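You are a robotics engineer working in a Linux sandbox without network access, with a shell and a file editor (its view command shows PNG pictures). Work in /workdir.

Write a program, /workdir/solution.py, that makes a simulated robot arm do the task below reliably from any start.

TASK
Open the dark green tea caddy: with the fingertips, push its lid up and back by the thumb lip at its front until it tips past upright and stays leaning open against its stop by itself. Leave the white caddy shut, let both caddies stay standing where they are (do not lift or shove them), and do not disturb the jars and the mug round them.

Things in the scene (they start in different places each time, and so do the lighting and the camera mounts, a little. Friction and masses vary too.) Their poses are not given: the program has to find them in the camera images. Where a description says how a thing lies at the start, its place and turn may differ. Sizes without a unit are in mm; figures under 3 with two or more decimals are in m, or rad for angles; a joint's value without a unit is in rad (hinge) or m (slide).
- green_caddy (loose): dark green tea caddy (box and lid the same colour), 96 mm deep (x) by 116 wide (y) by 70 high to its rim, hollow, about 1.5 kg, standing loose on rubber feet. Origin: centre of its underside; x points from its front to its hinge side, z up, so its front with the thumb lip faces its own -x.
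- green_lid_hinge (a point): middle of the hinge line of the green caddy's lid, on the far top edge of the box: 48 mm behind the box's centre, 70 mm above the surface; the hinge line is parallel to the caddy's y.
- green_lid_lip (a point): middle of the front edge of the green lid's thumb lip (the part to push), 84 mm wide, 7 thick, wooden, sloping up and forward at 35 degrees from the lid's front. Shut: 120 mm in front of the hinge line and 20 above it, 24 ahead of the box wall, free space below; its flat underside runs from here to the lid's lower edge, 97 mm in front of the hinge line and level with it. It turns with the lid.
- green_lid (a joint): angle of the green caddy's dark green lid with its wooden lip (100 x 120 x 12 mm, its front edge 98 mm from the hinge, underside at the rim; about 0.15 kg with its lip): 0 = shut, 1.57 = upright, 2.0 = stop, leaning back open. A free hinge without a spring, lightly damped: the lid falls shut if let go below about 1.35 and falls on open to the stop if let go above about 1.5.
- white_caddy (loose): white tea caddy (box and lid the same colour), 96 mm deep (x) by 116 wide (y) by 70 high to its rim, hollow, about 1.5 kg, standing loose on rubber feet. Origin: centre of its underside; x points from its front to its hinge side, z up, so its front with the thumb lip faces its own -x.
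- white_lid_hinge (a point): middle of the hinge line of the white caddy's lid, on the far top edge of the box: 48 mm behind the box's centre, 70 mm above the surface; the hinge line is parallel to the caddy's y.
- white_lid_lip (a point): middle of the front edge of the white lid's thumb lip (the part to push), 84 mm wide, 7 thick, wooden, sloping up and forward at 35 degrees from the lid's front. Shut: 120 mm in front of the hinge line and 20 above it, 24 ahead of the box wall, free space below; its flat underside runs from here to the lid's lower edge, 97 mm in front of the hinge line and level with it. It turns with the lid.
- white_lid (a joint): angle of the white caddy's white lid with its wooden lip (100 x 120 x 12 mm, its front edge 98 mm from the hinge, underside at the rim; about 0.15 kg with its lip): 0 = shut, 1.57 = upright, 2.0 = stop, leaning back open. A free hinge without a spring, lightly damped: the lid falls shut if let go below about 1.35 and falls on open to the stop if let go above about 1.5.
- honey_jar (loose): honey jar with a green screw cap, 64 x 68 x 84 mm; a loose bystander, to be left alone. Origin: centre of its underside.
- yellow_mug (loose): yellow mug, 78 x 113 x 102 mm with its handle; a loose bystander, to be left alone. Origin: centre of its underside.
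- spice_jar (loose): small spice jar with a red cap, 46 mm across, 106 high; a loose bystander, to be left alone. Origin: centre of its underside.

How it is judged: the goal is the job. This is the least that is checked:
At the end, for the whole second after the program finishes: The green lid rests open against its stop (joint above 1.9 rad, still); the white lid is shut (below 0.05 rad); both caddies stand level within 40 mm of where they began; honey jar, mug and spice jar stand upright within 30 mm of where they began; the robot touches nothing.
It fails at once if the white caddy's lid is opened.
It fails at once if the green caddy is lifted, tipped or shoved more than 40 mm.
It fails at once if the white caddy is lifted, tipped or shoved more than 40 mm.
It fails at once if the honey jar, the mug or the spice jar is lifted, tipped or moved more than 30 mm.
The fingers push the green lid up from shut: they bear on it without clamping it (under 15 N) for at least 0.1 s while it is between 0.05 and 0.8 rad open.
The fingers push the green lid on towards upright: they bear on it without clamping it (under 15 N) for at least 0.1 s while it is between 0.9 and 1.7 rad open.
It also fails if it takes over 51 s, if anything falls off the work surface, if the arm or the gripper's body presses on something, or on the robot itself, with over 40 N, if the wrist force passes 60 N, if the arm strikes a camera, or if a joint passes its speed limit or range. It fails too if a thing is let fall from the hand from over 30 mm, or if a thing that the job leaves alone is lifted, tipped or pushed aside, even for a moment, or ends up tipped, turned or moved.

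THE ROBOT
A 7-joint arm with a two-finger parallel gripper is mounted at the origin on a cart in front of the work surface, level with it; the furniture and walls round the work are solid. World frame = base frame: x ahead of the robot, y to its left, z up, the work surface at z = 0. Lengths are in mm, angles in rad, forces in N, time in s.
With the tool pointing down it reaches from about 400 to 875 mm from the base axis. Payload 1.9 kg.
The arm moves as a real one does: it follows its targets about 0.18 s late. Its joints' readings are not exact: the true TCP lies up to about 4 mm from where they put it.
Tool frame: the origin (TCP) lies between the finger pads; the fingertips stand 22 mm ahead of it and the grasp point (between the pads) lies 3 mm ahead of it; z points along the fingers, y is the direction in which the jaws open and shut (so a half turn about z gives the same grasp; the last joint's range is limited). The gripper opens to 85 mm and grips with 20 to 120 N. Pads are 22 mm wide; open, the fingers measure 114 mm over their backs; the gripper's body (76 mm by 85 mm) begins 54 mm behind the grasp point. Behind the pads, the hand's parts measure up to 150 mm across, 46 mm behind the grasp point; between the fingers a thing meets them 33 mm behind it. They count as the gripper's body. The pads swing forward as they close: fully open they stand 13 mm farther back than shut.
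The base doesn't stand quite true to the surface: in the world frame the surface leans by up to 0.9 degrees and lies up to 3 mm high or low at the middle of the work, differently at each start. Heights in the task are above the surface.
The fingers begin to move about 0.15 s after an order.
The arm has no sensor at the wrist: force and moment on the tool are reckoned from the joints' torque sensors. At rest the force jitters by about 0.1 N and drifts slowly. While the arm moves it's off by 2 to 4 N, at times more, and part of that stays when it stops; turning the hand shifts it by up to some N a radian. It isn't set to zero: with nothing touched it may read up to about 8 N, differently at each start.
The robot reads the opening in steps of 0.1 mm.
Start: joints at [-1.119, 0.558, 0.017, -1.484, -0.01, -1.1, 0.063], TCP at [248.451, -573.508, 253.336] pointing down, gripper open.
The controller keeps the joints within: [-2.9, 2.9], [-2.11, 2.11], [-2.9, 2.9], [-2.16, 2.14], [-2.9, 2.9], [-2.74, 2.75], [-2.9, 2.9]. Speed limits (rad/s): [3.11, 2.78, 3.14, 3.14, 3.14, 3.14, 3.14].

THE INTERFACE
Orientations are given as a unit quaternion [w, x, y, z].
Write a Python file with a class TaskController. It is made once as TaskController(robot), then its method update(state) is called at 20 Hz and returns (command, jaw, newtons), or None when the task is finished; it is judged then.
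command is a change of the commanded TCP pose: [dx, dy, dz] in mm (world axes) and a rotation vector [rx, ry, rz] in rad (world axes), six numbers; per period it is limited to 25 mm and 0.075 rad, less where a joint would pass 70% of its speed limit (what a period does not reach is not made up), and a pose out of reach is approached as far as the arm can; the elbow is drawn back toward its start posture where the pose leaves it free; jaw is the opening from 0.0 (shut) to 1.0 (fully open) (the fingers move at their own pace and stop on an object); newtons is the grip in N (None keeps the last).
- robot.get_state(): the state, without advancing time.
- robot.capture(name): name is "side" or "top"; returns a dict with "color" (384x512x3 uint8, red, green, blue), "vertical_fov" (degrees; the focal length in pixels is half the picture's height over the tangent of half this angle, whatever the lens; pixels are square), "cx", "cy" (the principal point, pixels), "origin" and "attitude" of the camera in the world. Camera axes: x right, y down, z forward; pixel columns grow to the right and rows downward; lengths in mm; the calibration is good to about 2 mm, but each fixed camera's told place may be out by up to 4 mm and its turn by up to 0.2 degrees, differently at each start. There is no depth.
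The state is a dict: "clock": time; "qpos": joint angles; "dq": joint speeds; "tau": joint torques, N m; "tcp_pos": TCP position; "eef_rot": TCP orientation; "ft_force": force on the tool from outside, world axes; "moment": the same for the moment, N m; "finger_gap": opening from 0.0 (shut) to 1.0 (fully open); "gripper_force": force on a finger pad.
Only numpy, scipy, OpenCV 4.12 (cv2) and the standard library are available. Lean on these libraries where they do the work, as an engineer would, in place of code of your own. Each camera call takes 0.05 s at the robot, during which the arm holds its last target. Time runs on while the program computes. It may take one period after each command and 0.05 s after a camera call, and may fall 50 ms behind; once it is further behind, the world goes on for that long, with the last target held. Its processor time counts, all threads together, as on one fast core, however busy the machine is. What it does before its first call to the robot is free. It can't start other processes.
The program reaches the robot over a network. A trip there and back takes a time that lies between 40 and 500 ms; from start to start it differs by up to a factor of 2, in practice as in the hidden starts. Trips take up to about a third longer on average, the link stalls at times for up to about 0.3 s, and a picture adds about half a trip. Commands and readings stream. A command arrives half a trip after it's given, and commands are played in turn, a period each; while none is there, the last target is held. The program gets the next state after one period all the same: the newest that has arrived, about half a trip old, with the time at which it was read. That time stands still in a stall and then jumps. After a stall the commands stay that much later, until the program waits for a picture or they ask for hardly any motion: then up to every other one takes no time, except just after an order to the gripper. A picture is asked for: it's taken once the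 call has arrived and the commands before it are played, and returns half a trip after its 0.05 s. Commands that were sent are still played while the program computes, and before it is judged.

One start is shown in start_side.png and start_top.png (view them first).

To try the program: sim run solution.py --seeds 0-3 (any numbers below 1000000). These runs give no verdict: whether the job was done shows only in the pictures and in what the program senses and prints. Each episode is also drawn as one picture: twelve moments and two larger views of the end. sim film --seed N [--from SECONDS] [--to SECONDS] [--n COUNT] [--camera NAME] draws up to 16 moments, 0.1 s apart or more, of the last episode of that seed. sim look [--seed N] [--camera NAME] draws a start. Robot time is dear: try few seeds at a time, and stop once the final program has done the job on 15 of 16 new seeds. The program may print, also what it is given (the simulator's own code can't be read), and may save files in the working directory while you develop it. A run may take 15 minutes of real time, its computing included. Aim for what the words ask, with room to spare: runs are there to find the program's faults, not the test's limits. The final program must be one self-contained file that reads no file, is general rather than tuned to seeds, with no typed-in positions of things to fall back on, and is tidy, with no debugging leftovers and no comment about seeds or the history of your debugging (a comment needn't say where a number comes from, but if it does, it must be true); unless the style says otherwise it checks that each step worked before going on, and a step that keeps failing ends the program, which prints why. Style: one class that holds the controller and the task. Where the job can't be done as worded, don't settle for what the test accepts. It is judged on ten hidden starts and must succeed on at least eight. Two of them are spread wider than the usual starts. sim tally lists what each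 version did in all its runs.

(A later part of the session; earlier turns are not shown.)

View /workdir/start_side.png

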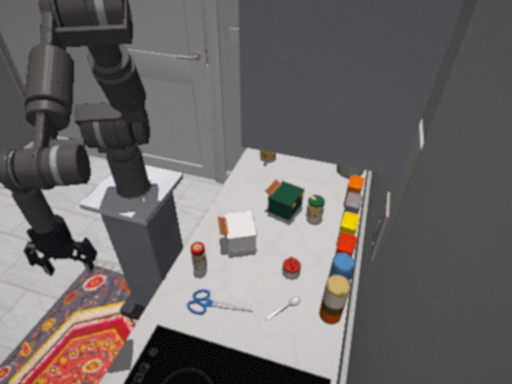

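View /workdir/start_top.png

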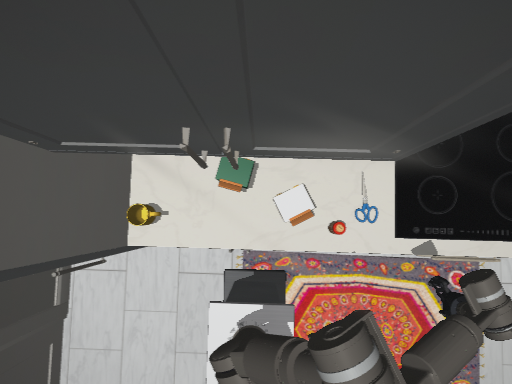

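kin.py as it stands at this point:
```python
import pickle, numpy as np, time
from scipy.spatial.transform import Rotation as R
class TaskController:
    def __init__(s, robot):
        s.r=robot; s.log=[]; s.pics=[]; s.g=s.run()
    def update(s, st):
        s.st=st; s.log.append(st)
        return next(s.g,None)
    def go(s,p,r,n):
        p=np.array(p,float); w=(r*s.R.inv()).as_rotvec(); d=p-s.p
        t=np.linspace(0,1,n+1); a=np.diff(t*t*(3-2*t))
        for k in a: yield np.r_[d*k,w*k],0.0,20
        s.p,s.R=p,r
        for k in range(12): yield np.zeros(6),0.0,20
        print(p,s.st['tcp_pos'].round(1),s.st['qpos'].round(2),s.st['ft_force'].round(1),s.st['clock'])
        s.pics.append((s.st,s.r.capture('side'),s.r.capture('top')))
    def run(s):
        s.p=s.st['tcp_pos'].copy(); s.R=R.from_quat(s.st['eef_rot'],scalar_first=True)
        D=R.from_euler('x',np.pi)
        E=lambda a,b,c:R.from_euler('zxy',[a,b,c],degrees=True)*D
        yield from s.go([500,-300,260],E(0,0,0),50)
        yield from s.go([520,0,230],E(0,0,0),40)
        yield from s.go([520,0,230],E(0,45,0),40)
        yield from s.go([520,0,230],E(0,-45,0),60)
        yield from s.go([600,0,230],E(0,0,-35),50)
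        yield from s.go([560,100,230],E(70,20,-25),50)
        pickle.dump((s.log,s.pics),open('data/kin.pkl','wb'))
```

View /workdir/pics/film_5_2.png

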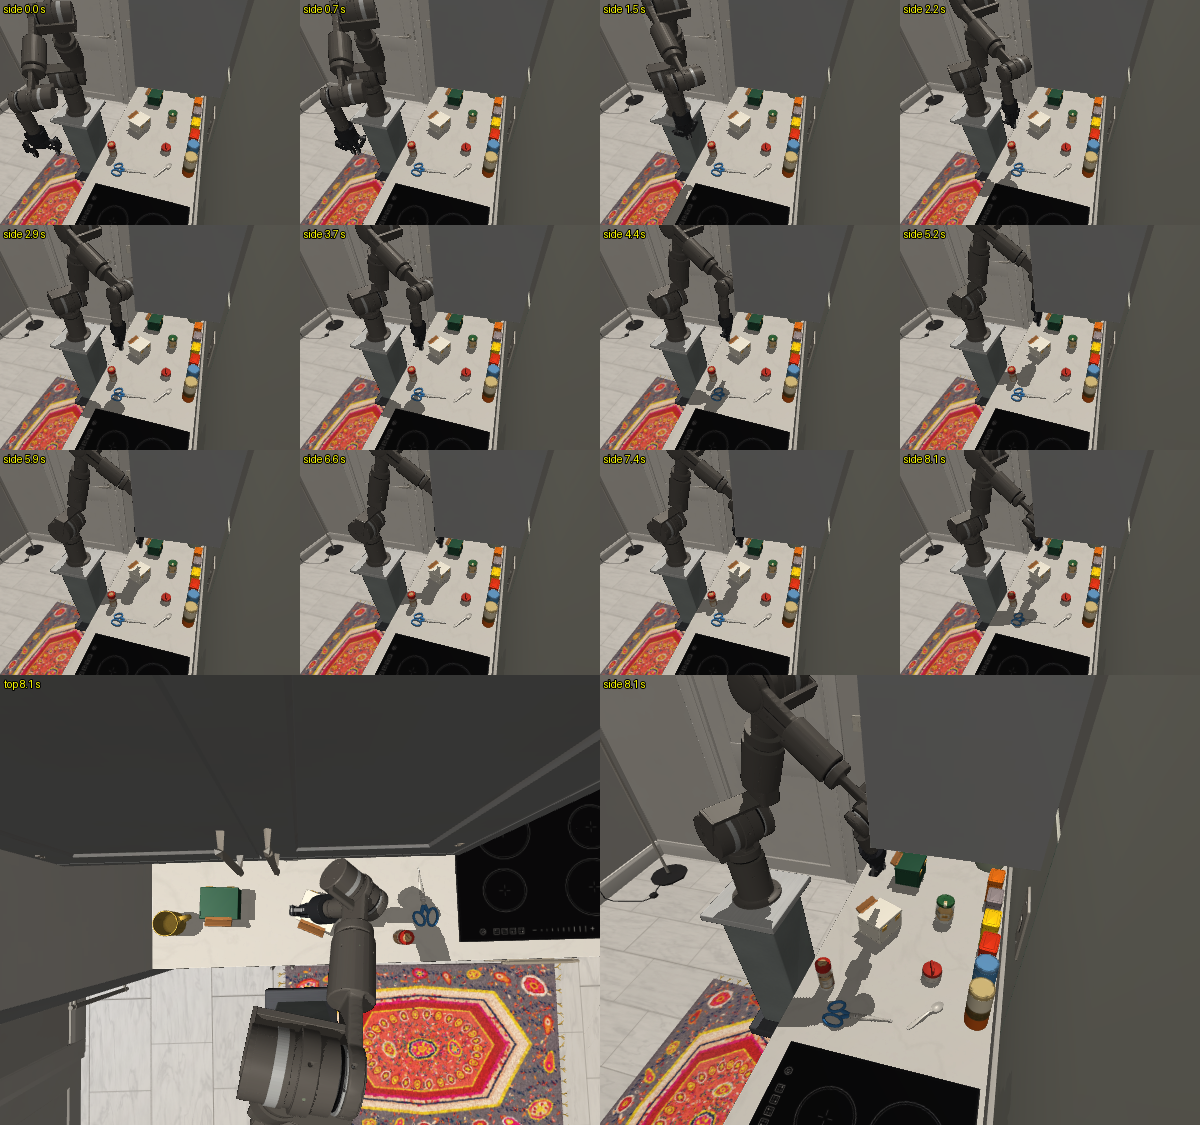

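```bash
cd /workdir; cat > tri2.py <<'E'
exec(open('tri.py').read().split('pts=')[0])
def tri(l):
    A=np.zeros((3,3));b=np.zeros(3)
    for c,u,v in l:
        d=ray(c,u,v);M=np.eye(3)-np.outer(d,d);A+=M;b+=M@c['origin']
    p=np.linalg.solve(A,b)
    return p.round(),[np.linalg.norm(np.cross(ray(c,u,v),p-c['origin'])).round(1) for c,u,v in l]
D=[pickle.load(open(f,'rb')) for f in fs]
def T(i,u,v): return (D[i]['top'],(u-540)/2.6+110,(v%520)/2.6+90)
def S(i,u,v): return (D[i]['side'],u/2+130,(v%520)/2+110)
print(tri([S(0,223,78),T(0,1282,173)]))
print(tri([S(1,217,612),T(1,1275,685)]))
print(tri([S(2,230,76),T(2,1270,166)]))
print(tri([S(3,229,595),T(3,1295,711)]))
def onz(c,u,v,z=0):
    d=ray(c,u,v);return (c['origin']+d*(z-c['origin'][2])/d[2]).round()
for uv in [(586,184),(586,413),(1270,175),(1270,405)]: print(onz(*T(0,*uv)))
print(onz(*T(0,970,310),82),onz(*T(0,1136,340),106),onz(*T(0,632,348),102))
print(onz(*S(0,212,202),82),onz(*S(0,139,277),106))
cv2.imwrite('m1.png',cv2.resize(D[0]['top']['color'],None,fx=2.5,fy=2.5,interpolation=cv2.INTER_CUBIC)[...,::-1])
E
python tri2.py
python - <<'E'
s=open('/workdir/kin.py').read()
a=s.index("        yield from s.go([500,-300"); 
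s=s[:a]+'''        for p,r,n in [([420,-300,240],E(0,0,0),40),([450,0,200],E(0,0,0),40),([560,0,200],E(0,0,-30),30),([600,0,200],E(0,0,-55),30),([520,0,200],E(0,30,-30),40),([520,0,200],E(0,-30,-30),50),([450,0,200],E(80,0,-50),50)]:
            yield from s.go(p,r,n)
            pickle.dump((s.log,s.pics),open('data/kin.pkl','wb'))
'''
open('/workdir/kin.py','w').write(s)
E
sim run kin.py --seeds 2 --film
```

View /workdir/m1.png

```text
(array([ 607., -351.,  533.]), [np.float64(1.9), np.float64(1.9)])
(array([ 617., -351.,  531.]), [np.float64(6.2), np.float64(6.2)])
(array([ 620., -337.,  525.]), [np.float64(4.2), np.float64(4.2)])
(array([ 614., -345.,  532.]), [np.float64(0.6), np.float64(0.6)])
[689. 473.   0.]
[353. 469.   0.]
[ 688. -536.    0.]
[ 352. -523.    0.]
[493. -87.  82.] [ 450. -309.  106.] [447. 372. 102.]
[504. -91.  82.] [ 457. -313.  106.]
seed 2: ran (22.41 s)
  peaks (forces smoothed over 0.04 s; joint_speed as a share of its limit): {'wrist_N': 1.39, 'joint_speed': 0.68}
  printed:
    [ 420. -300.  240.] [ 417.  -299.   240.9] [-0.67  0.36  0.16 -1.85 -0.07 -0.94 -0.49] [-0.2  1.8 -2.9] 2.5583
    [450.   0. 200.] [446.3  -0.9 199.2] [ 0.04  0.33  0.04 -2.04 -0.02 -0.78  0.1 ] [-2.   1.2 -1.5] 5.55
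    [560.   0. 200.] [ 5.607e+02 -3.000e-01  2.015e+02] [ 0.19  0.38 -0.13 -2.12  0.09 -0.12 -0.01] [-0.9  0.5 -2.1] 8.025
    [600.   0. 200.] [633.7  12.3 226.5] [ 0.22  0.45 -0.11 -2.15  0.25  0.32 -0.12] [-1.5  0.4 -2.7] 10.5167
    [520.   0. 200.] [557.5  13.5 225.6] [-0.6   0.35  0.48 -2.01  0.69 -0.62 -0.85] [-2.1  0.2 -1.4] 13.5833
    [520.   0. 200.] [559.6  12.2 228.1] [ 0.96  0.81 -0.84 -1.87 -0.21 -0.5   0.71] [-0.3  0.1 -2.9] 17.075
    [450.   0. 200.] [527.4  28.  241.5] [ 0.9   0.52 -0.7  -2.15  1.07  0.24 -1.73] [-1.8  1.4 -4.2] 20.6667
seed 2 drawn, picture: /workdir/pics/film_6_2.png
1 run
```

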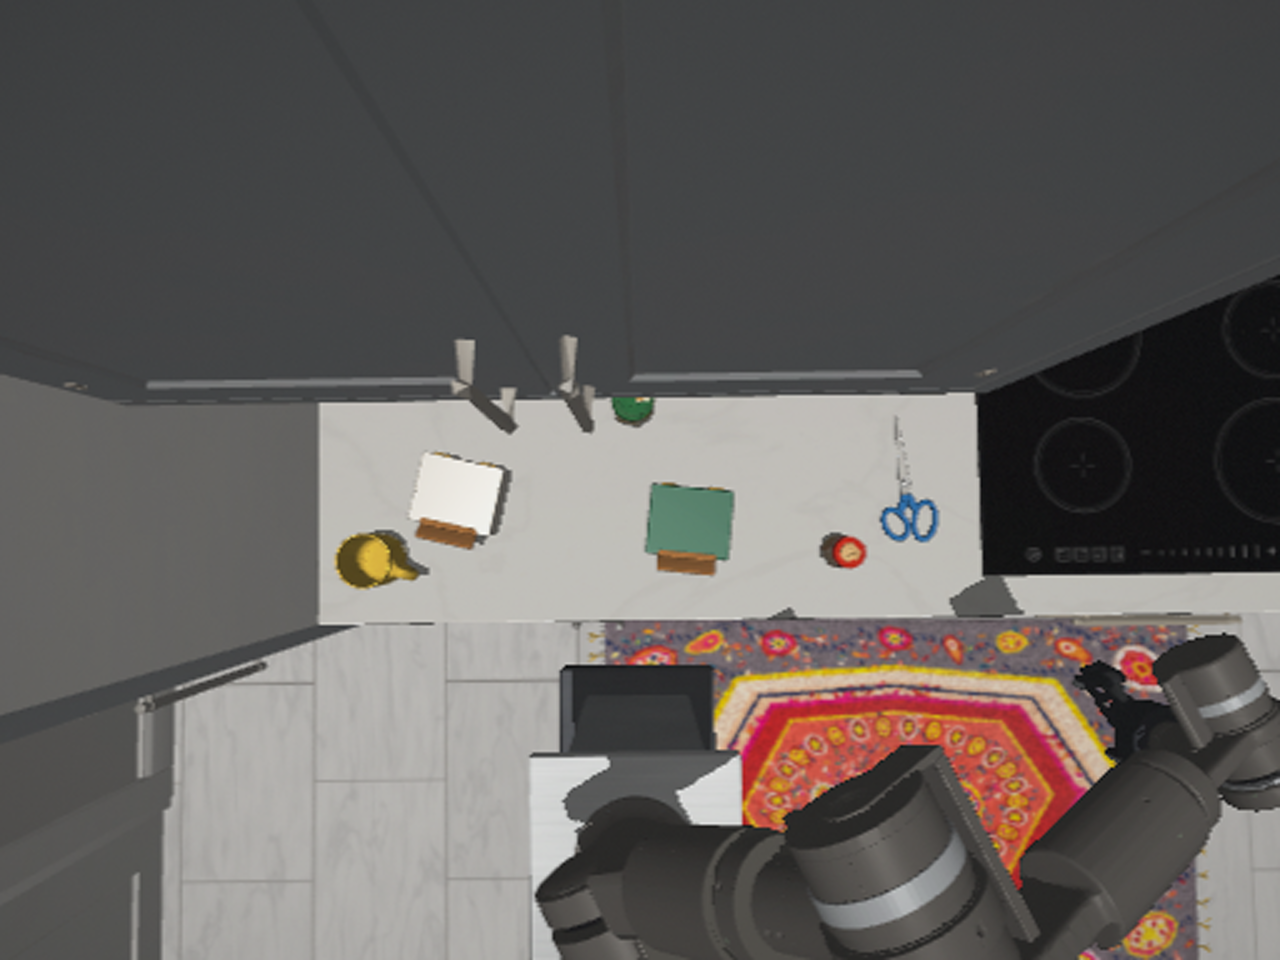

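```bash
cd /workdir; cat > fitk.py <<'E'
import pickle,numpy as np,cv2
from scipy.spatial.transform import Rotation as R
from scipy.optimize import least_squares
import itertools
log,pics=pickle.load(open('data/kin.pkl','rb'))
Q=np.array([s['qpos'] for s in log])[::3];P=np.array([s['tcp_pos'] for s in log])[::3];O=R.from_quat([s['eef_rot'] for s in log],scalar_first=True)[::3]
best=[]
for sg in itertools.product([1,-1],repeat=7):
    r=R.identity(len(Q));Rs=[r]
    for i in range(7):
        r=r*R.from_euler('zy'[i%2],sg[i]*Q[:,i:i+1]);Rs.append(r)
    e=r.inv()*O; m=e.mean(); best.append(((m.inv()*e).magnitude().max(),sg,m.as_rotvec(),Rs))
best.sort(key=lambda b:b[0]);print([b[:3] for b in best[:2]])
Rs=best[0][3]
A=np.concatenate([r.as_matrix() for r in Rs],2).reshape(-1,24)
for cols in [[2,8,14,20],[2,6,8,12,14,18,20],[2,3,4,6,8,9,10,12,14,15,16,18,20,21,22]]:
    x=np.linalg.lstsq(A[:,cols],P.ravel(),rcond=None)[0];print(dict(zip(cols,x.round(2))),np.abs(A[:,cols]@x-P.ravel()).max())
cv2.imwrite('m1.png',np.vstack([np.hstack([p[1]['color'],p[2]['color']]) for p in pics[:4]])[...,::-1])
cv2.imwrite('m2.png',np.vstack([np.hstack([p[1]['color'],p[2]['color']]) for p in pics[4:]])[...,::-1])
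for s in log[40:100:2]: print(s['clock'],s['tcp_pos'].round(1),s['ft_force'].round(1))
E
python fitk.py
```

View /workdir/m1.png

View /workdir/m2.png

```text
[(np.float64(8.89279420588739e-16), (1, 1, 1, -1, 1, -1, 1), array([-2.09461486e-17,  6.97570265e-16,  3.14157718e+00])), (np.float64(0.9926783048882095), (1, 1, 1, 1, -1, -1, -1), array([-2.85696069e+00,  1.67115516e-03,  1.24330234e+00]))]
{2: np.float64(391.36), 8: np.float64(415.01), 14: np.float64(445.47), 20: np.float64(260.0)} 60.49849284937406
{2: np.float64(453.55), 6: np.float64(41.83), 8: np.float64(335.36), 12: np.float64(7.99), 14: np.float64(405.53), 18: np.float64(-34.46), 20: np.float64(265.19)} 60.063695070252976
{2: np.float64(301.42), 3: np.float64(-0.0), 4: np.float64(90.0), 6: np.float64(-0.0), 8: np.float64(509.82), 9: np.float64(0.0), 10: np.float64(-69.8), 12: np.float64(-0.0), 14: np.float64(395.69), 15: np.float64(-0.0), 16: np.float64(-54.02), 18: np.float64(0.0), 20: np.float64(300.42), 21: np.float64(-0.0), 22: np.float64(-0.0)} 6.306066779870889e-13
1.9583 [ 411.  -315.   241.7] [-0.1  2.1 -2.4]
2.05 [ 415.6 -307.5  241.3] [ 0.1 -0.5 -2.7]
2.1583 [ 420.1 -301.4  241.1] [-0.5  0.8 -2.1]
2.2583 [ 421.3 -299.1  241.2] [-1.5  1.5 -1.3]
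2.3583 [ 419.2 -300.3  241.4] [-1.1  1.1 -1.3]
2.4583 [ 417.9 -299.9  241.3] [-0.5  1.  -2.1]
2.5583 [ 417.  -299.   240.9] [-0.2  1.8 -2.9]
3.0417 [ 420.  -300.2  240.8] [ 0.2  1.1 -2.3]
3.15 [ 420.  -300.3  240.9] [ 0.6  0.9 -2.3]
3.25 [ 420.2 -299.5  240.9] [ 0.6  0.3 -2. ]
3.35 [ 421.9 -296.8  241. ] [ 1.4  0.2 -1.6]
3.4417 [ 425.2 -291.6  240.2] [ 0.6 -0.4 -2.3]
3.55 [ 424.8 -278.9  236.8] [-0.1  0.3 -1.6]
3.65 [ 425.2 -264.5  235.2] [-0.5  0.9 -2.2]
3.75 [ 426.9 -248.2  233.9] [-2.   1.2 -0.9]
3.8417 [ 428.7 -231.5  231.9] [-0.7  2.  -1.2]
3.9417 [ 430.8 -211.6  229.2] [-0.3  1.4 -2.2]
4.0417 [ 432.9 -190.5  226.5] [ 1.5 -0.2 -1.8]
4.1417 [ 435.2 -168.6  223.6] [-0.5 -0.3 -1.6]
4.25 [ 437.6 -144.3  220.4] [ 1.1  1.4 -2.1]
4.3417 [ 439.6 -123.9  217.8] [ 1.3  1.7 -1.6]
4.45 [ 441.9 -100.4  214.6] [ 0.6  3.2 -1.6]
4.5417 [443.7 -81.3 212.4] [-0.4  1.   0. ]
4.65 [445.9 -60.4 210.6] [ 0.  -0.3 -2.3]
4.7417 [447.6 -44.4 209.7] [ 1.   1.9 -2.2]
4.8417 [449.2 -29.2 208.4] [ 0.2  1.4 -1.6]
4.95 [450.3 -16.1 206.4] [-0.   1.  -2.1]
5.05 [450.3  -7.2 204.1] [-0.3  1.7 -2.7]
5.15 [449.7  -2.5 202. ] [ 0.2  0.8 -2.1]
5.2417 [448.9  -1.1 200.9] [-0.8  0.8 -1.4]
```

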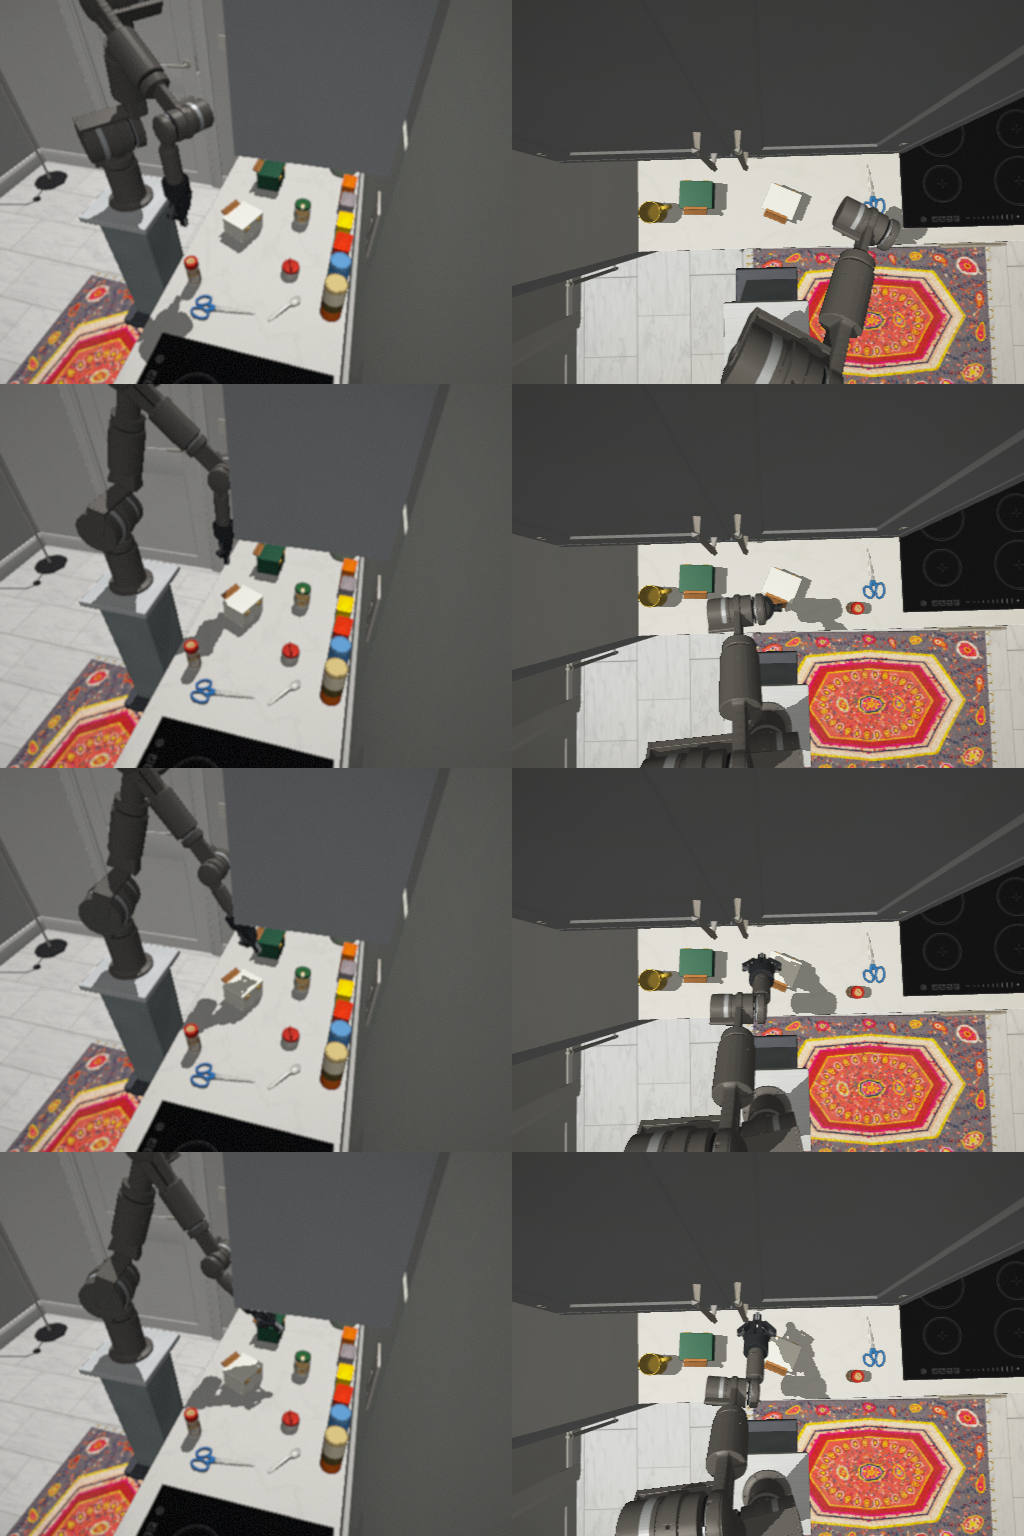

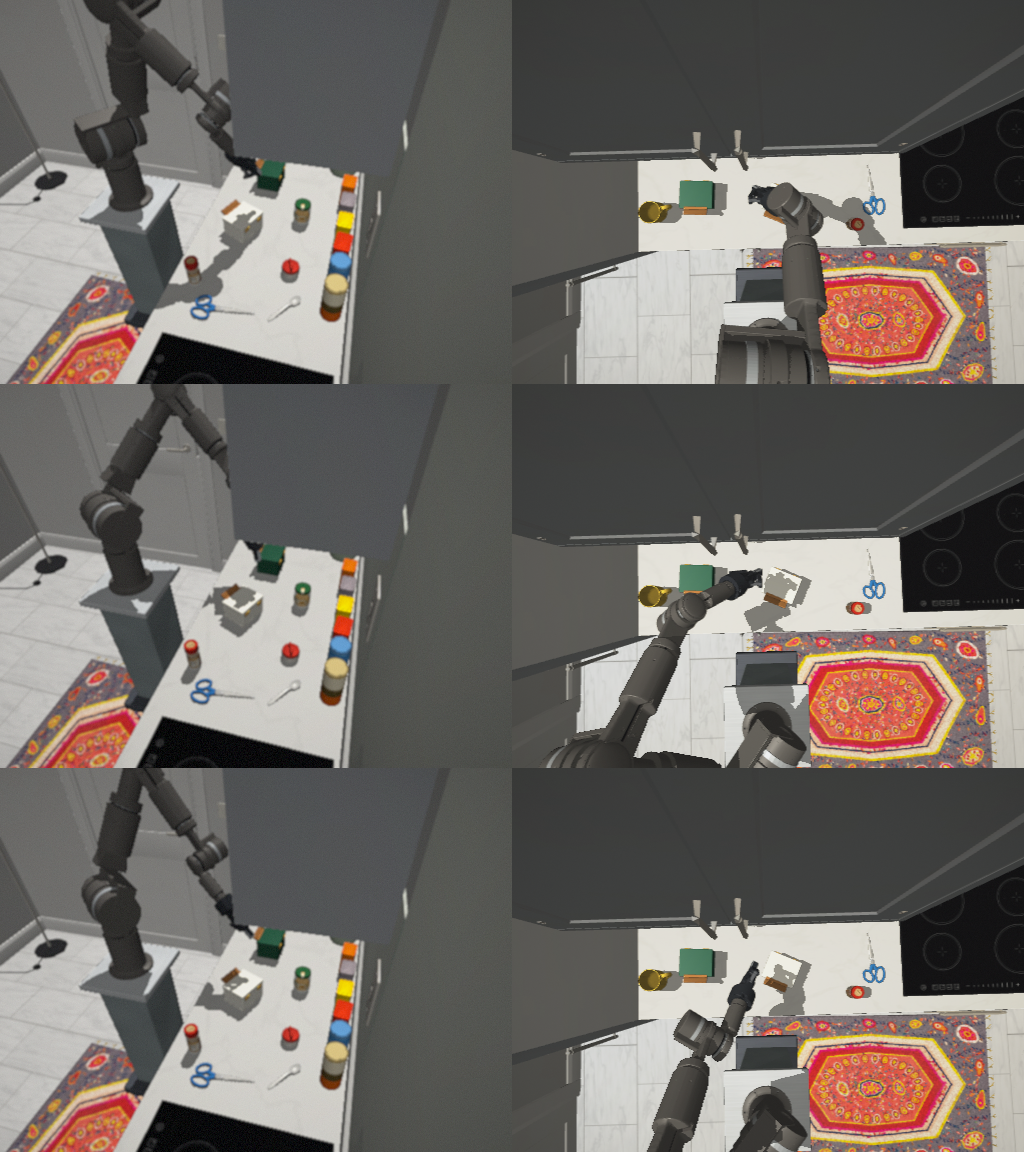

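```bash
cd /workdir; cat > fitc.py <<'E'
import pickle,numpy as np,cv2
from scipy.spatial.transform import Rotation as R
np.set_printoptions(precision=2,suppress=True,linewidth=150)
log,pics=pickle.load(open('data/kin.pkl','rb'))
AX=np.array([[0,0,1],[0,1,0],[0,0,1],[0,-1,0],[0,0,1],[0,-1,0],[0,0,1.]])
OFF=np.array([[0,90,301.42],[0,0,509.82],[0,-69.8,0],[0,0,395.69],[0,-54.02,0],[0,0,300.42],[0,0,0]])
def fk(q):
    p=np.zeros(3);r=np.eye(3);P=[];Rs=[]
    for i in range(7):
        r=r@R.from_rotvec(AX[i]*q[i]).as_matrix();P.append(p);Rs.append(r);p=p+r@OFF[i]
    J=np.array([np.r_[np.cross(Rs[i]@AX[i],p-P[i])/1000,Rs[i]@AX[i]] for i in range(7)]).T
    return p,r@np.diag([-1,-1,1]),J,P,Rs
if __name__=='__main__':
  q0=log[0]['qpos']
  for a,b in zip(log[::8],log[8::8]):
    qm=(a['qpos']+b['qpos'])/2;J=fk(qm)[2];n=np.linalg.svd(J)[2][-1];n*=np.sign(n[2])
    print('%.2f'%a['clock'],qm,n,'nullv %.3f'%(n@(b['qpos']-a['qpos'])/(b['clock']-a['clock'])),'pull %.3f'%(n@(q0-qm)), 'q3 %.3f'%(n[2]*(q0-qm)[2]),a['gripper_force'].__round__(1),round(a['finger_gap'],3))
E
python fitc.py
```

```text
0.00 [-1.12  0.56  0.02 -1.49 -0.01 -1.1   0.06] [-0.44 -0.14  0.69 -0.18 -0.41  0.03  0.33] nullv -0.008 pull 0.001 q3 0.000 0.0 1.0
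0.35 [-1.09  0.53  0.03 -1.54 -0.02 -1.08  0.  ] [-0.45 -0.13  0.69 -0.18 -0.39  0.03  0.33] nullv -0.009 pull 0.005 q3 -0.011 0.0 0.776
0.76 [-1.01  0.47  0.08 -1.65 -0.04 -1.03 -0.12] [-0.49 -0.12  0.7  -0.17 -0.36  0.02  0.32] nullv -0.050 pull 0.019 q3 -0.041 0.0 0.04
1.15 [-0.9   0.4   0.13 -1.76 -0.06 -0.98 -0.27] [-0.52 -0.11  0.7  -0.17 -0.31  0.02  0.31] nullv -0.093 pull 0.053 q3 -0.080 0.0 0.0
1.56 [-0.79  0.37  0.18 -1.83 -0.08 -0.95 -0.39] [-0.54 -0.11  0.71 -0.17 -0.29  0.01  0.3 ] nullv -0.127 pull 0.102 q3 -0.113 0.0 0.0
1.96 [-0.71  0.36  0.19 -1.85 -0.08 -0.94 -0.46] [-0.54 -0.11  0.71 -0.17 -0.28  0.01  0.29] nullv -0.120 pull 0.152 q3 -0.119 0.0 0.0
2.36 [-0.67  0.36  0.16 -1.84 -0.07 -0.94 -0.49] [-0.54 -0.11  0.7  -0.17 -0.29  0.01  0.3 ] nullv -0.078 pull 0.206 q3 -0.098 0.0 0.0
3.15 [-0.63  0.36  0.12 -1.85 -0.05 -0.93 -0.48] [-0.54 -0.12  0.7  -0.17 -0.29  0.02  0.3 ] nullv -0.089 pull 0.253 q3 -0.075 0.0 0.0
3.55 [-0.53  0.34  0.1  -1.9  -0.04 -0.9  -0.41] [-0.55 -0.12  0.7  -0.17 -0.29  0.02  0.3 ] nullv -0.098 pull 0.292 q3 -0.060 0.0 0.0
3.94 [-0.37  0.32  0.09 -1.97 -0.04 -0.85 -0.26] [-0.56 -0.12  0.7  -0.16 -0.28  0.02  0.29] nullv -0.105 pull 0.339 q3 -0.052 0.0 0.0
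4.34 [-0.18  0.31  0.09 -2.02 -0.04 -0.81 -0.08] [-0.56 -0.12  0.69 -0.16 -0.28  0.02  0.3 ] nullv -0.115 pull 0.387 q3 -0.048 0.0 0.0
4.74 [-0.04  0.31  0.08 -2.04 -0.03 -0.78  0.06] [-0.55 -0.12  0.69 -0.16 -0.29  0.02  0.31] nullv -0.110 pull 0.426 q3 -0.041 0.0 0.0
5.15 [ 0.03  0.33  0.06 -2.04 -0.03 -0.78  0.1 ] [-0.55 -0.13  0.68 -0.16 -0.3   0.02  0.32] nullv -0.092 pull 0.457 q3 -0.027 0.0 0.0
5.55 [ 0.05  0.33  0.03 -2.03 -0.02 -0.77  0.09] [-0.54 -0.13  0.68 -0.16 -0.31  0.02  0.32] nullv -0.048 pull 0.485 q3 -0.009 0.0 0.0
6.33 [ 0.08  0.33 -0.   -2.04 -0.01 -0.68  0.08] [-0.52 -0.13  0.66 -0.16 -0.35  0.03  0.35] nullv -0.090 pull 0.498 q3 0.012 0.0 0.0
6.73 [ 0.12  0.34 -0.05 -2.07 -0.   -0.48  0.08] [-0.46 -0.13  0.58 -0.16 -0.46  0.05  0.44] nullv -0.121 pull 0.457 q3 0.038 0.0 0.0
7.12 [ 0.16  0.36 -0.1  -2.1   0.03 -0.25  0.05] [-0.31 -0.09  0.39 -0.15 -0.61  0.07  0.58] nullv -0.190 pull 0.303 q3 0.046 0.0 0.0
7.53 [ 0.18  0.38 -0.13 -2.12  0.07 -0.13  0.01] [-0.18 -0.06  0.23 -0.13 -0.68  0.09  0.66] nullv -0.095 pull 0.170 q3 0.033 0.0 0.0
7.93 [ 0.19  0.38 -0.13 -2.12  0.1  -0.11 -0.01] [-0.15 -0.05  0.2  -0.13 -0.68  0.09  0.67] nullv -0.036 pull 0.171 q3 0.031 0.0 0.0
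8.72 [ 0.18  0.38 -0.13 -2.14  0.21 -0.06 -0.13] [-0.08 -0.03  0.13 -0.11 -0.69  0.1   0.69] nullv -0.683 pull 0.223 q3 0.019 0.0 0.0
9.11 [ 0.05  0.37  0.01 -2.15  0.58  0.05 -0.53] [-0.1  -0.02  0.06  0.07  0.67 -0.07 -0.72] nullv 2.012 pull -0.580 q3 0.000 0.0 0.0
9.52 [ 0.01  0.38  0.09 -2.15  0.67  0.18 -0.61] [-0.32 -0.06  0.34  0.    0.58  0.   -0.67] nullv -1.500 pull -0.516 q3 -0.024 0.0 0.0
9.91 [ 0.15  0.42 -0.04 -2.15  0.38  0.28 -0.27] [-0.35 -0.09  0.41 -0.    0.54 -0.02 -0.64] nullv -0.934 pull 0.064 q3 0.022 0.0 0.0
10.32 [ 0.22  0.45 -0.11 -2.15  0.26  0.32 -0.13] [-0.35 -0.11  0.43 -0.    0.53 -0.04 -0.63] nullv -0.058 pull 0.311 q3 0.056 0.0 0.0
11.18 [ 0.17  0.44 -0.06 -2.15  0.25  0.29 -0.15] [-0.34 -0.1   0.41  0.    0.55 -0.05 -0.64] nullv 0.372 pull 0.247 q3 0.033 0.0 0.0
11.58 [-0.11  0.37  0.21 -2.15  0.44  0.16 -0.42] [-0.26 -0.04  0.28  0.03  0.62 -0.04 -0.68] nullv 2.011 pull -0.334 q3 -0.053 0.0 0.0
11.97 [-0.45  0.32  0.51 -2.15  0.63 -0.07 -0.69] [-0.16 -0.02  0.27 -0.12 -0.64  0.13  0.68] nullv -0.043 pull 0.679 q3 -0.131 0.0 0.0
12.38 [-0.6   0.32  0.59 -2.12  0.64 -0.33 -0.76] [-0.45 -0.03  0.62 -0.15 -0.4   0.17  0.44] nullv -0.144 pull 0.272 q3 -0.355 0.0 0.0
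12.78 [-0.64  0.34  0.56 -2.07  0.66 -0.53 -0.81] [-0.51 -0.03  0.69 -0.15 -0.31  0.18  0.34] nullv -0.215 pull 0.176 q3 -0.375 0.0 0.0
13.18 [-0.62  0.35  0.51 -2.02  0.68 -0.61 -0.84] [-0.52 -0.04  0.7  -0.15 -0.29  0.19  0.31] nullv -0.209 pull 0.213 q3 -0.343 0.0 0.0
13.58 [-0.57  0.36  0.45 -2.    0.7  -0.62 -0.86] [-0.52 -0.05  0.7  -0.15 -0.28  0.19  0.3 ] nullv -0.091 pull 0.276 q3 -0.306 0.0 0.0
14.38 [-0.48  0.34  0.37 -2.    0.66 -0.58 -0.79] [-0.52 -0.06  0.69 -0.16 -0.3   0.18  0.31] nullv -0.141 pull 0.368 q3 -0.247 0.0 0.0
14.78 [-0.24  0.32  0.21 -2.01  0.48 -0.47 -0.52] [-0.49 -0.09  0.64 -0.16 -0.38  0.14  0.38] nullv -0.086 pull 0.525 q3 -0.121 0.0 0.0
15.18 [ 0.19  0.36 -0.13 -2.01  0.16 -0.37 -0.07] [-0.38 -0.12  0.5  -0.16 -0.54  0.09  0.5 ] nullv 0.008 pull 0.569 q3 0.077 0.0 0.0
15.57 [ 0.62  0.51 -0.52 -1.97 -0.06 -0.36  0.33] [-0.24 -0.16  0.36 -0.13 -0.66  0.04  0.58] nullv 0.033 pull 0.313 q3 0.191 0.0 0.0
15.97 [ 0.87  0.69 -0.75 -1.92 -0.14 -0.42  0.56] [-0.17 -0.2   0.31 -0.12 -0.68  0.01  0.6 ] nullv 0.044 pull 0.141 q3 0.236 0.0 0.0
16.38 [ 0.95  0.79 -0.83 -1.88 -0.18 -0.48  0.67] [-0.14 -0.22  0.31 -0.12 -0.68 -0.01  0.59] nullv 0.089 pull 0.098 q3 0.263 0.0 0.0
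16.77 [ 0.96  0.81 -0.83 -1.87 -0.21 -0.5   0.71] [-0.15 -0.23  0.32 -0.11 -0.68 -0.02  0.59] nullv 0.052 pull 0.081 q3 0.271 0.0 0.0
17.68 [ 0.96  0.8  -0.83 -1.89 -0.24 -0.49  0.73] [-0.15 -0.23  0.31 -0.11 -0.68 -0.03  0.59] nullv 0.053 pull 0.051 q3 0.265 0.0 0.0
18.07 [ 0.99  0.81 -0.85 -1.95 -0.3  -0.4   0.7 ] [-0.12 -0.2   0.26 -0.11 -0.7  -0.03  0.61] nullv 0.019 pull -0.089 q3 0.222 0.0 0.0
18.48 [ 1.08  0.85 -0.94 -2.07 -0.33 -0.18  0.56] [-0.05 -0.11  0.1  -0.09 -0.72  0.03  0.67] nullv -0.424 pull -0.402 q3 0.093 0.0 0.0
18.88 [ 1.13  0.89 -1.01 -2.14 -0.09  0.    0.13] [ 0.   -0.    0.01  0.09  0.7  -0.1  -0.7 ] nullv 1.940 pull 0.276 q3 0.009 0.0 0.0
19.27 [ 1.12  0.84 -0.98 -2.15  0.42  0.09 -0.55] [-0.03 -0.05  0.01  0.09  0.68 -0.08 -0.72] nullv 2.157 pull -0.489 q3 0.012 0.0 0.0
19.68 [ 1.02  0.68 -0.84 -2.15  0.88  0.18 -1.26] [-0.12 -0.14  0.11  0.05  0.62  0.02 -0.75] nullv 2.064 pull -1.171 q3 0.099 0.0 0.0
20.08 [ 0.92  0.55 -0.72 -2.15  1.07  0.23 -1.66] [-0.27 -0.22  0.32  0.    0.52  0.15 -0.7 ] nullv 0.296 pull -1.169 q3 0.234 0.0 0.0
```

```bash
cd /workdir; cat > fitc2.py <<'E'
from fitc import *
q0=log[0]['qpos'];A=[];B=[];T=[]
for a,b in zip(log[::4],log[4::4]):
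    dt=b['clock']-a['clock']
    qm=(a['qpos']+b['qpos'])/2
    if dt>.25 or dt<.15 or qm[3]<-2.125: continue
    J=fk(qm)[2];n=np.linalg.svd(J)[2][-1];n*=np.sign(n[2]);v=(b['qpos']-a['qpos'])/dt
    if np.linalg.norm(v)<.1: continue
    A.append(np.r_[n*(q0-qm),n*v]);B.append(n@v);T.append(a['clock'])
A=np.array(A);B=np.array(B)
for cols in [[2],[2,4],[1,2,3],[0,2],range(7),[2,7],[2,9],[2,7,9]]:
    cols=list(cols);x=np.linalg.lstsq(A[:,cols],B,rcond=None)[0];print(cols,x,np.std(A[:,cols]@x-B).round(3),np.std(B).round(3))
def proj(c,p):
    f=192/np.tan(np.radians(c['vertical_fov'])/2);d=R.from_quat(c['attitude'],scalar_first=True).inv().apply(p-c['origin'])
    return np.array([d[0]/d[2]*f+c['cx'],d[1]/d[2]*f+c['cy']]),f/d[2]
out=[]
for k in (0,2,4,6):
    st,sd,tp=pics[k];p,r,J,P,Rs=fk(st['qpos']);row=[]
    for c in (sd,tp):
        im=cv2.resize(c['color'],None,fx=3,fy=3,interpolation=cv2.INTER_CUBIC);im=(255*(im/255)**.6).astype(np.uint8)
        W=P[4]
        S=[(W+Rs[4][:,1]*y,50) for y in (-45,0,65)]+[(W-Rs[3][:,2]*z,rr) for z,rr in((90,35),(160,55),(260,55))]+[(p-r[:,2]*z,rr) for z,rr in((-22,3),(85,43),(150,40),(220,40))]
        for s,rr in S:
            u,k_=proj(c,s);cv2.circle(im,tuple(((u+.5)*3-.5).round().astype(int).tolist()),int(rr*k_*3),(255,0,0),1)
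        u=(proj(c,(W+p)/2)[0]*3).astype(int);im=np.pad(im,((300,300),(300,300),(0,0)));row.append(im[u[1]+60:u[1]+540,u[0]+60:u[0]+540])
    out.append(np.vstack(row))
cv2.imwrite('m1.png',np.hstack(out)[...,::-1])
E
python fitc2.py
```

View /workdir/m1.png

```text
[2] [0.43] 0.11 0.124
[2, 4] [0.93 0.92] 0.096 0.124
[1, 2, 3] [-0.54  0.33  1.29] 0.108 0.124
[0, 2] [-0.19  0.39] 0.117 0.124
[0, 1, 2, 3, 4, 5, 6] [-0.35  2.02  0.91 -2.76  2.6   5.12 -0.14] 0.047 0.124
[2, 7] [0.4  0.24] 0.119 0.124
[2, 9] [0.43 0.16] 0.115 0.124
[2, 7, 9] [ 0.4   0.28 -0.07] 0.119 0.124
```

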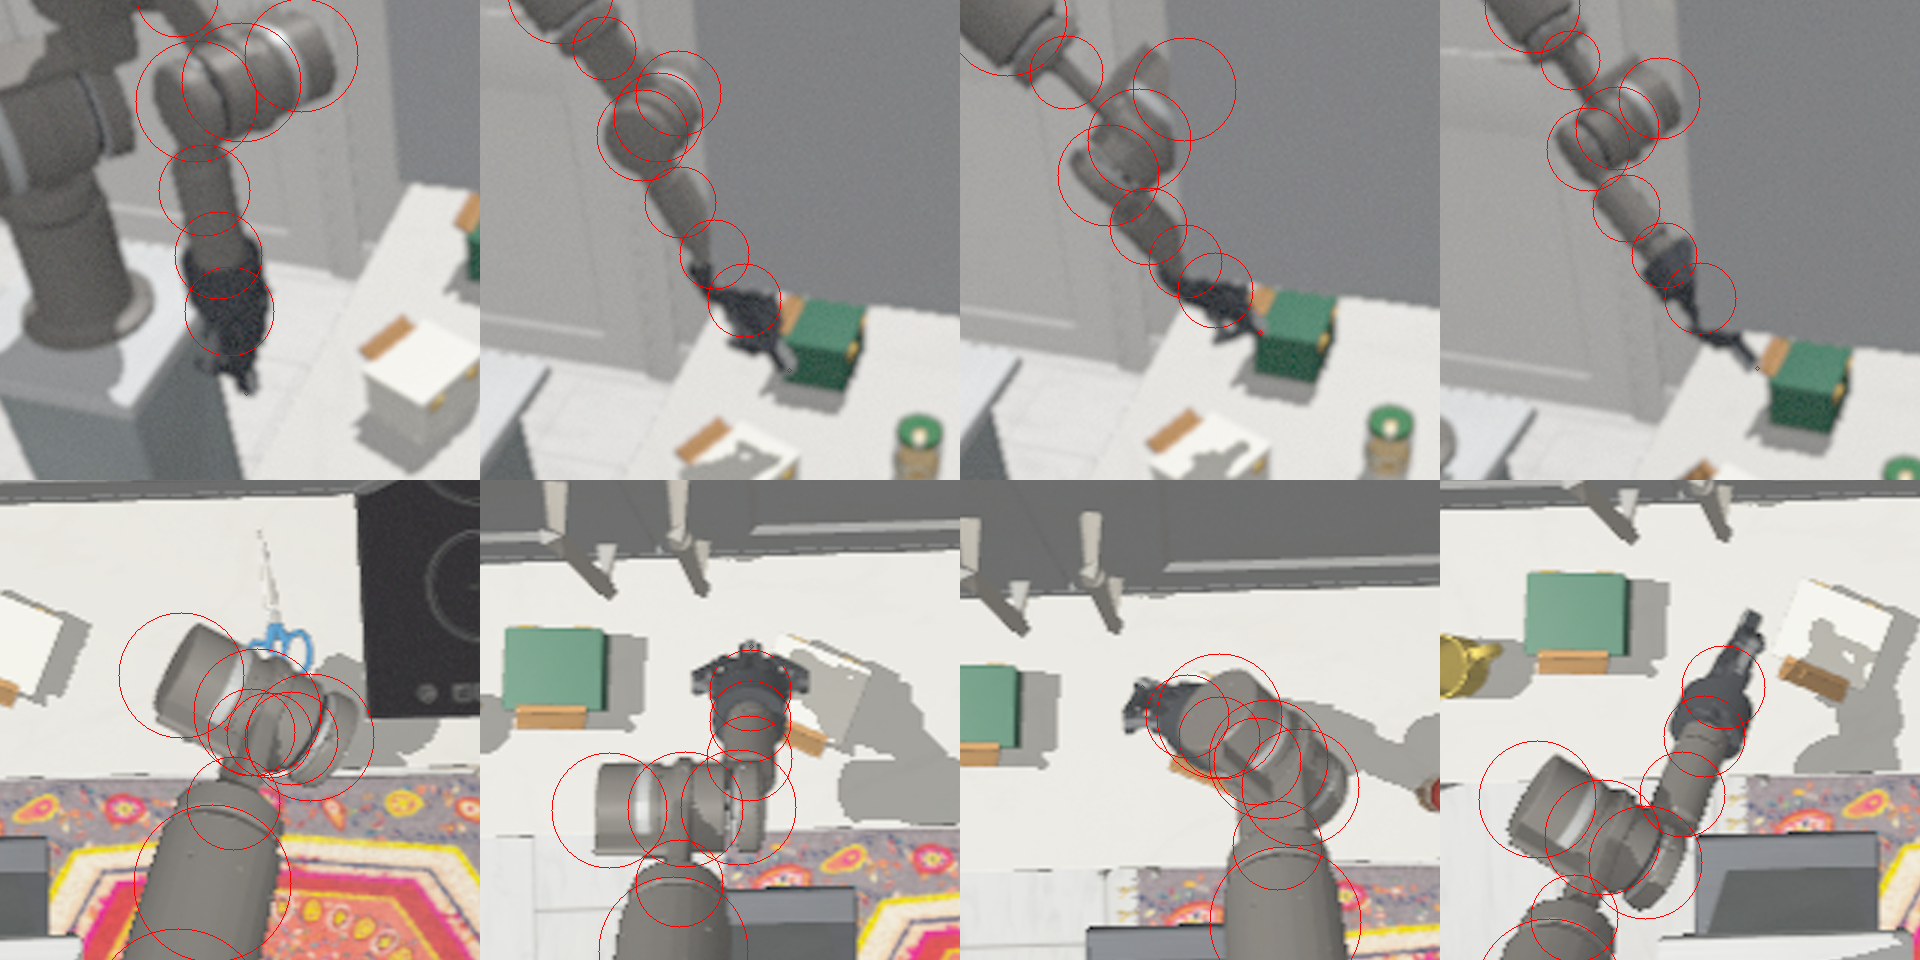

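```bash
cd /workdir; cat > fitc3.py <<'E'
from fitc import *
q0=log[0]['qpos']
def swivel(q):
    p,r,J,P,Rs=fk(q);S=np.array([0,0,301.42]);u=P[4]-S;u/=np.linalg.norm(u);e=P[3]-S;e-=u*(e@u);z=np.array([0,0,1.])-u*u[2]
    return np.arctan2(np.cross(z,e)@u,z@e)
s0=swivel(q0);rows=[]
for a,b in zip(log[::4],log[4::4]):
    dt=b['clock']-a['clock'];qm=(a['qpos']+b['qpos'])/2
    if dt>.25 or dt<.15 or qm[3]<-2.11: continue
    J=fk(qm)[2];n=np.linalg.svd(J)[2][-1];n*=np.sign(n[2]);v=(b['qpos']-a['qpos'])/dt
    g=(swivel(qm+n*1e-4)-swivel(qm))/1e-4
    rows.append(np.r_[a['clock'],n@v,n*(q0-qm),s0-swivel(qm),g,np.linalg.norm(J@v)])
rows=np.array(rows);print(rows)
E
python fitc3.py
```

```text
[[ 0.   -0.   -0.    0.    0.   -0.    0.    0.   -0.    0.    0.4   0.  ]
 [ 0.16 -0.01  0.   -0.    0.   -0.   -0.   -0.    0.   -0.    0.39  0.06]
 [ 0.35 -0.    0.01 -0.   -0.   -0.   -0.   -0.    0.01 -0.    0.39  0.37]
 [ 0.56 -0.02  0.02 -0.01 -0.02 -0.01 -0.   -0.    0.03 -0.01  0.37  0.62]
 [ 0.76 -0.04  0.04 -0.01 -0.03 -0.02 -0.01 -0.    0.05 -0.02  0.35  0.76]
 [ 0.95 -0.06  0.06 -0.01 -0.05 -0.03 -0.01 -0.    0.07 -0.03  0.33  0.86]
 [ 1.15 -0.08  0.1  -0.02 -0.07 -0.04 -0.01 -0.    0.09 -0.04  0.31  0.89]
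 [ 1.36 -0.1   0.13 -0.02 -0.09 -0.05 -0.02 -0.    0.11 -0.05  0.29  0.85]
 [ 1.56 -0.12  0.17 -0.02 -0.11 -0.06 -0.02 -0.    0.13 -0.06  0.28  0.73]
 [ 1.76 -0.13  0.19 -0.02 -0.12 -0.06 -0.02 -0.    0.14 -0.07  0.27  0.54]
 [ 1.96 -0.12  0.22 -0.02 -0.13 -0.06 -0.02 -0.    0.15 -0.07  0.27  0.3 ]
 [ 2.16 -0.12  0.23 -0.02 -0.12 -0.06 -0.02 -0.    0.16 -0.07  0.27  0.07]
 [ 2.36 -0.13  0.24 -0.02 -0.11 -0.06 -0.02 -0.    0.16 -0.06  0.27  0.03]
 [ 3.15 -0.08  0.25 -0.02 -0.08 -0.06 -0.01 -0.    0.17 -0.04  0.28  0.02]
 [ 3.35 -0.1   0.27 -0.02 -0.07 -0.06 -0.01 -0.    0.16 -0.04  0.27  0.09]
 [ 3.55 -0.1   0.3  -0.02 -0.06 -0.07 -0.01 -0.    0.15 -0.03  0.26  0.15]
 [ 3.75 -0.1   0.34 -0.03 -0.06 -0.07 -0.01 -0.    0.13 -0.03  0.25  0.19]
 [ 3.94 -0.1   0.39 -0.03 -0.05 -0.08 -0.01 -0.    0.11 -0.03  0.24  0.22]
 [ 4.14 -0.11  0.45 -0.03 -0.05 -0.08 -0.01 -0.    0.08 -0.02  0.23  0.23]
 [ 4.34 -0.11  0.5  -0.03 -0.05 -0.09 -0.01 -0.    0.05 -0.02  0.23  0.22]
 [ 4.54 -0.12  0.55 -0.03 -0.05 -0.09 -0.01 -0.01  0.03 -0.02  0.23  0.19]
 [ 4.74 -0.11  0.59 -0.03 -0.04 -0.09 -0.01 -0.01  0.01 -0.02  0.23  0.14]
 [ 4.95 -0.11  0.61 -0.03 -0.04 -0.09 -0.01 -0.01 -0.01 -0.02  0.23  0.08]
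 [ 5.15 -0.09  0.62 -0.03 -0.03 -0.09 -0.01 -0.01 -0.01 -0.02  0.24  0.03]
 [ 5.35 -0.09  0.63 -0.03 -0.02 -0.09 -0.   -0.01 -0.01 -0.01  0.24  0.02]
 [ 6.13 -0.06  0.63 -0.03 -0.   -0.09 -0.   -0.01 -0.01 -0.    0.24  0.09]
 [ 6.33 -0.09  0.63 -0.03  0.   -0.09  0.   -0.01 -0.01  0.    0.24  0.31]
 [ 6.53 -0.09  0.62 -0.03  0.02 -0.09  0.   -0.01 -0.01  0.01  0.23  0.42]
 [ 6.73 -0.1   0.6  -0.03  0.03 -0.09  0.   -0.02 -0.01  0.02  0.22  0.51]
 [ 6.93 -0.14  0.55 -0.03  0.04 -0.1   0.   -0.03 -0.01  0.03  0.2   0.53]
 [ 7.12 -0.19  0.45 -0.02  0.05 -0.1   0.01 -0.05  0.    0.04  0.17  0.45]
 [12.78 -0.21  0.24 -0.01 -0.38 -0.09  0.21 -0.11  0.3  -0.21  0.25  0.31]
 [12.98 -0.22  0.25 -0.01 -0.37 -0.09  0.2  -0.1   0.29 -0.21  0.26  0.12]
 [13.18 -0.22  0.26 -0.01 -0.35 -0.08  0.2  -0.09  0.28 -0.2   0.26  0.06]
 [13.38 -0.2   0.27 -0.01 -0.33 -0.08  0.2  -0.09  0.28 -0.19  0.27  0.02]
 [14.17 -0.12  0.29 -0.01 -0.29 -0.08  0.2  -0.09  0.27 -0.17  0.27  0.04]
 [14.38 -0.15  0.31 -0.01 -0.27 -0.08  0.2  -0.09  0.27 -0.15  0.26  0.23]
 [14.57 -0.13  0.35 -0.02 -0.23 -0.08  0.2  -0.09  0.26 -0.13  0.25  0.36]
 [14.78 -0.1   0.4  -0.02 -0.18 -0.08  0.2  -0.09  0.24 -0.1   0.23  0.46]
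 [14.97 -0.07  0.45 -0.02 -0.09 -0.09  0.18 -0.08  0.2  -0.05  0.21  0.55]
 [15.18 -0.03  0.5  -0.03  0.02 -0.09  0.12 -0.07  0.12  0.01  0.2   0.59]
 [15.37  0.02  0.5  -0.02  0.12 -0.08  0.05 -0.05  0.    0.1   0.2   0.62]
 [15.57  0.04  0.44 -0.01  0.18 -0.07 -0.02 -0.04 -0.12  0.2   0.21  0.6 ]
 [15.78  0.03  0.38  0.    0.21 -0.06 -0.06 -0.02 -0.21  0.31  0.23  0.57]
 [15.97  0.03  0.34  0.02  0.23 -0.05 -0.09 -0.01 -0.28  0.41  0.25  0.49]
 [16.18  0.06  0.31  0.04  0.25 -0.05 -0.1  -0.   -0.32  0.48  0.27  0.39]
 [16.38  0.09  0.3   0.05  0.26 -0.05 -0.11  0.   -0.35  0.53  0.29  0.27]
 [16.57  0.09  0.3   0.06  0.27 -0.04 -0.12  0.01 -0.37  0.55  0.3   0.09]
 [16.77  0.08  0.3   0.06  0.27 -0.04 -0.13  0.01 -0.38  0.55  0.31  0.03]
 [17.68  0.03  0.31  0.06  0.27 -0.04 -0.15  0.02 -0.39  0.54  0.31  0.04]
 [17.88  0.08  0.31  0.06  0.26 -0.05 -0.16  0.02 -0.39  0.54  0.3   0.15]
 [18.07  0.03  0.29  0.05  0.24 -0.05 -0.18  0.02 -0.39  0.54  0.28  0.39]
 [18.28  0.    0.25  0.05  0.21 -0.05 -0.22  0.02 -0.39  0.56  0.24  0.55]
 [18.48 -0.1   0.17  0.04  0.14 -0.05 -0.25  0.   -0.38  0.6   0.17  0.7 ]
 [18.68 -0.78  0.08  0.02  0.05 -0.06 -0.25 -0.05 -0.32  0.65  0.07  0.82]]
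```

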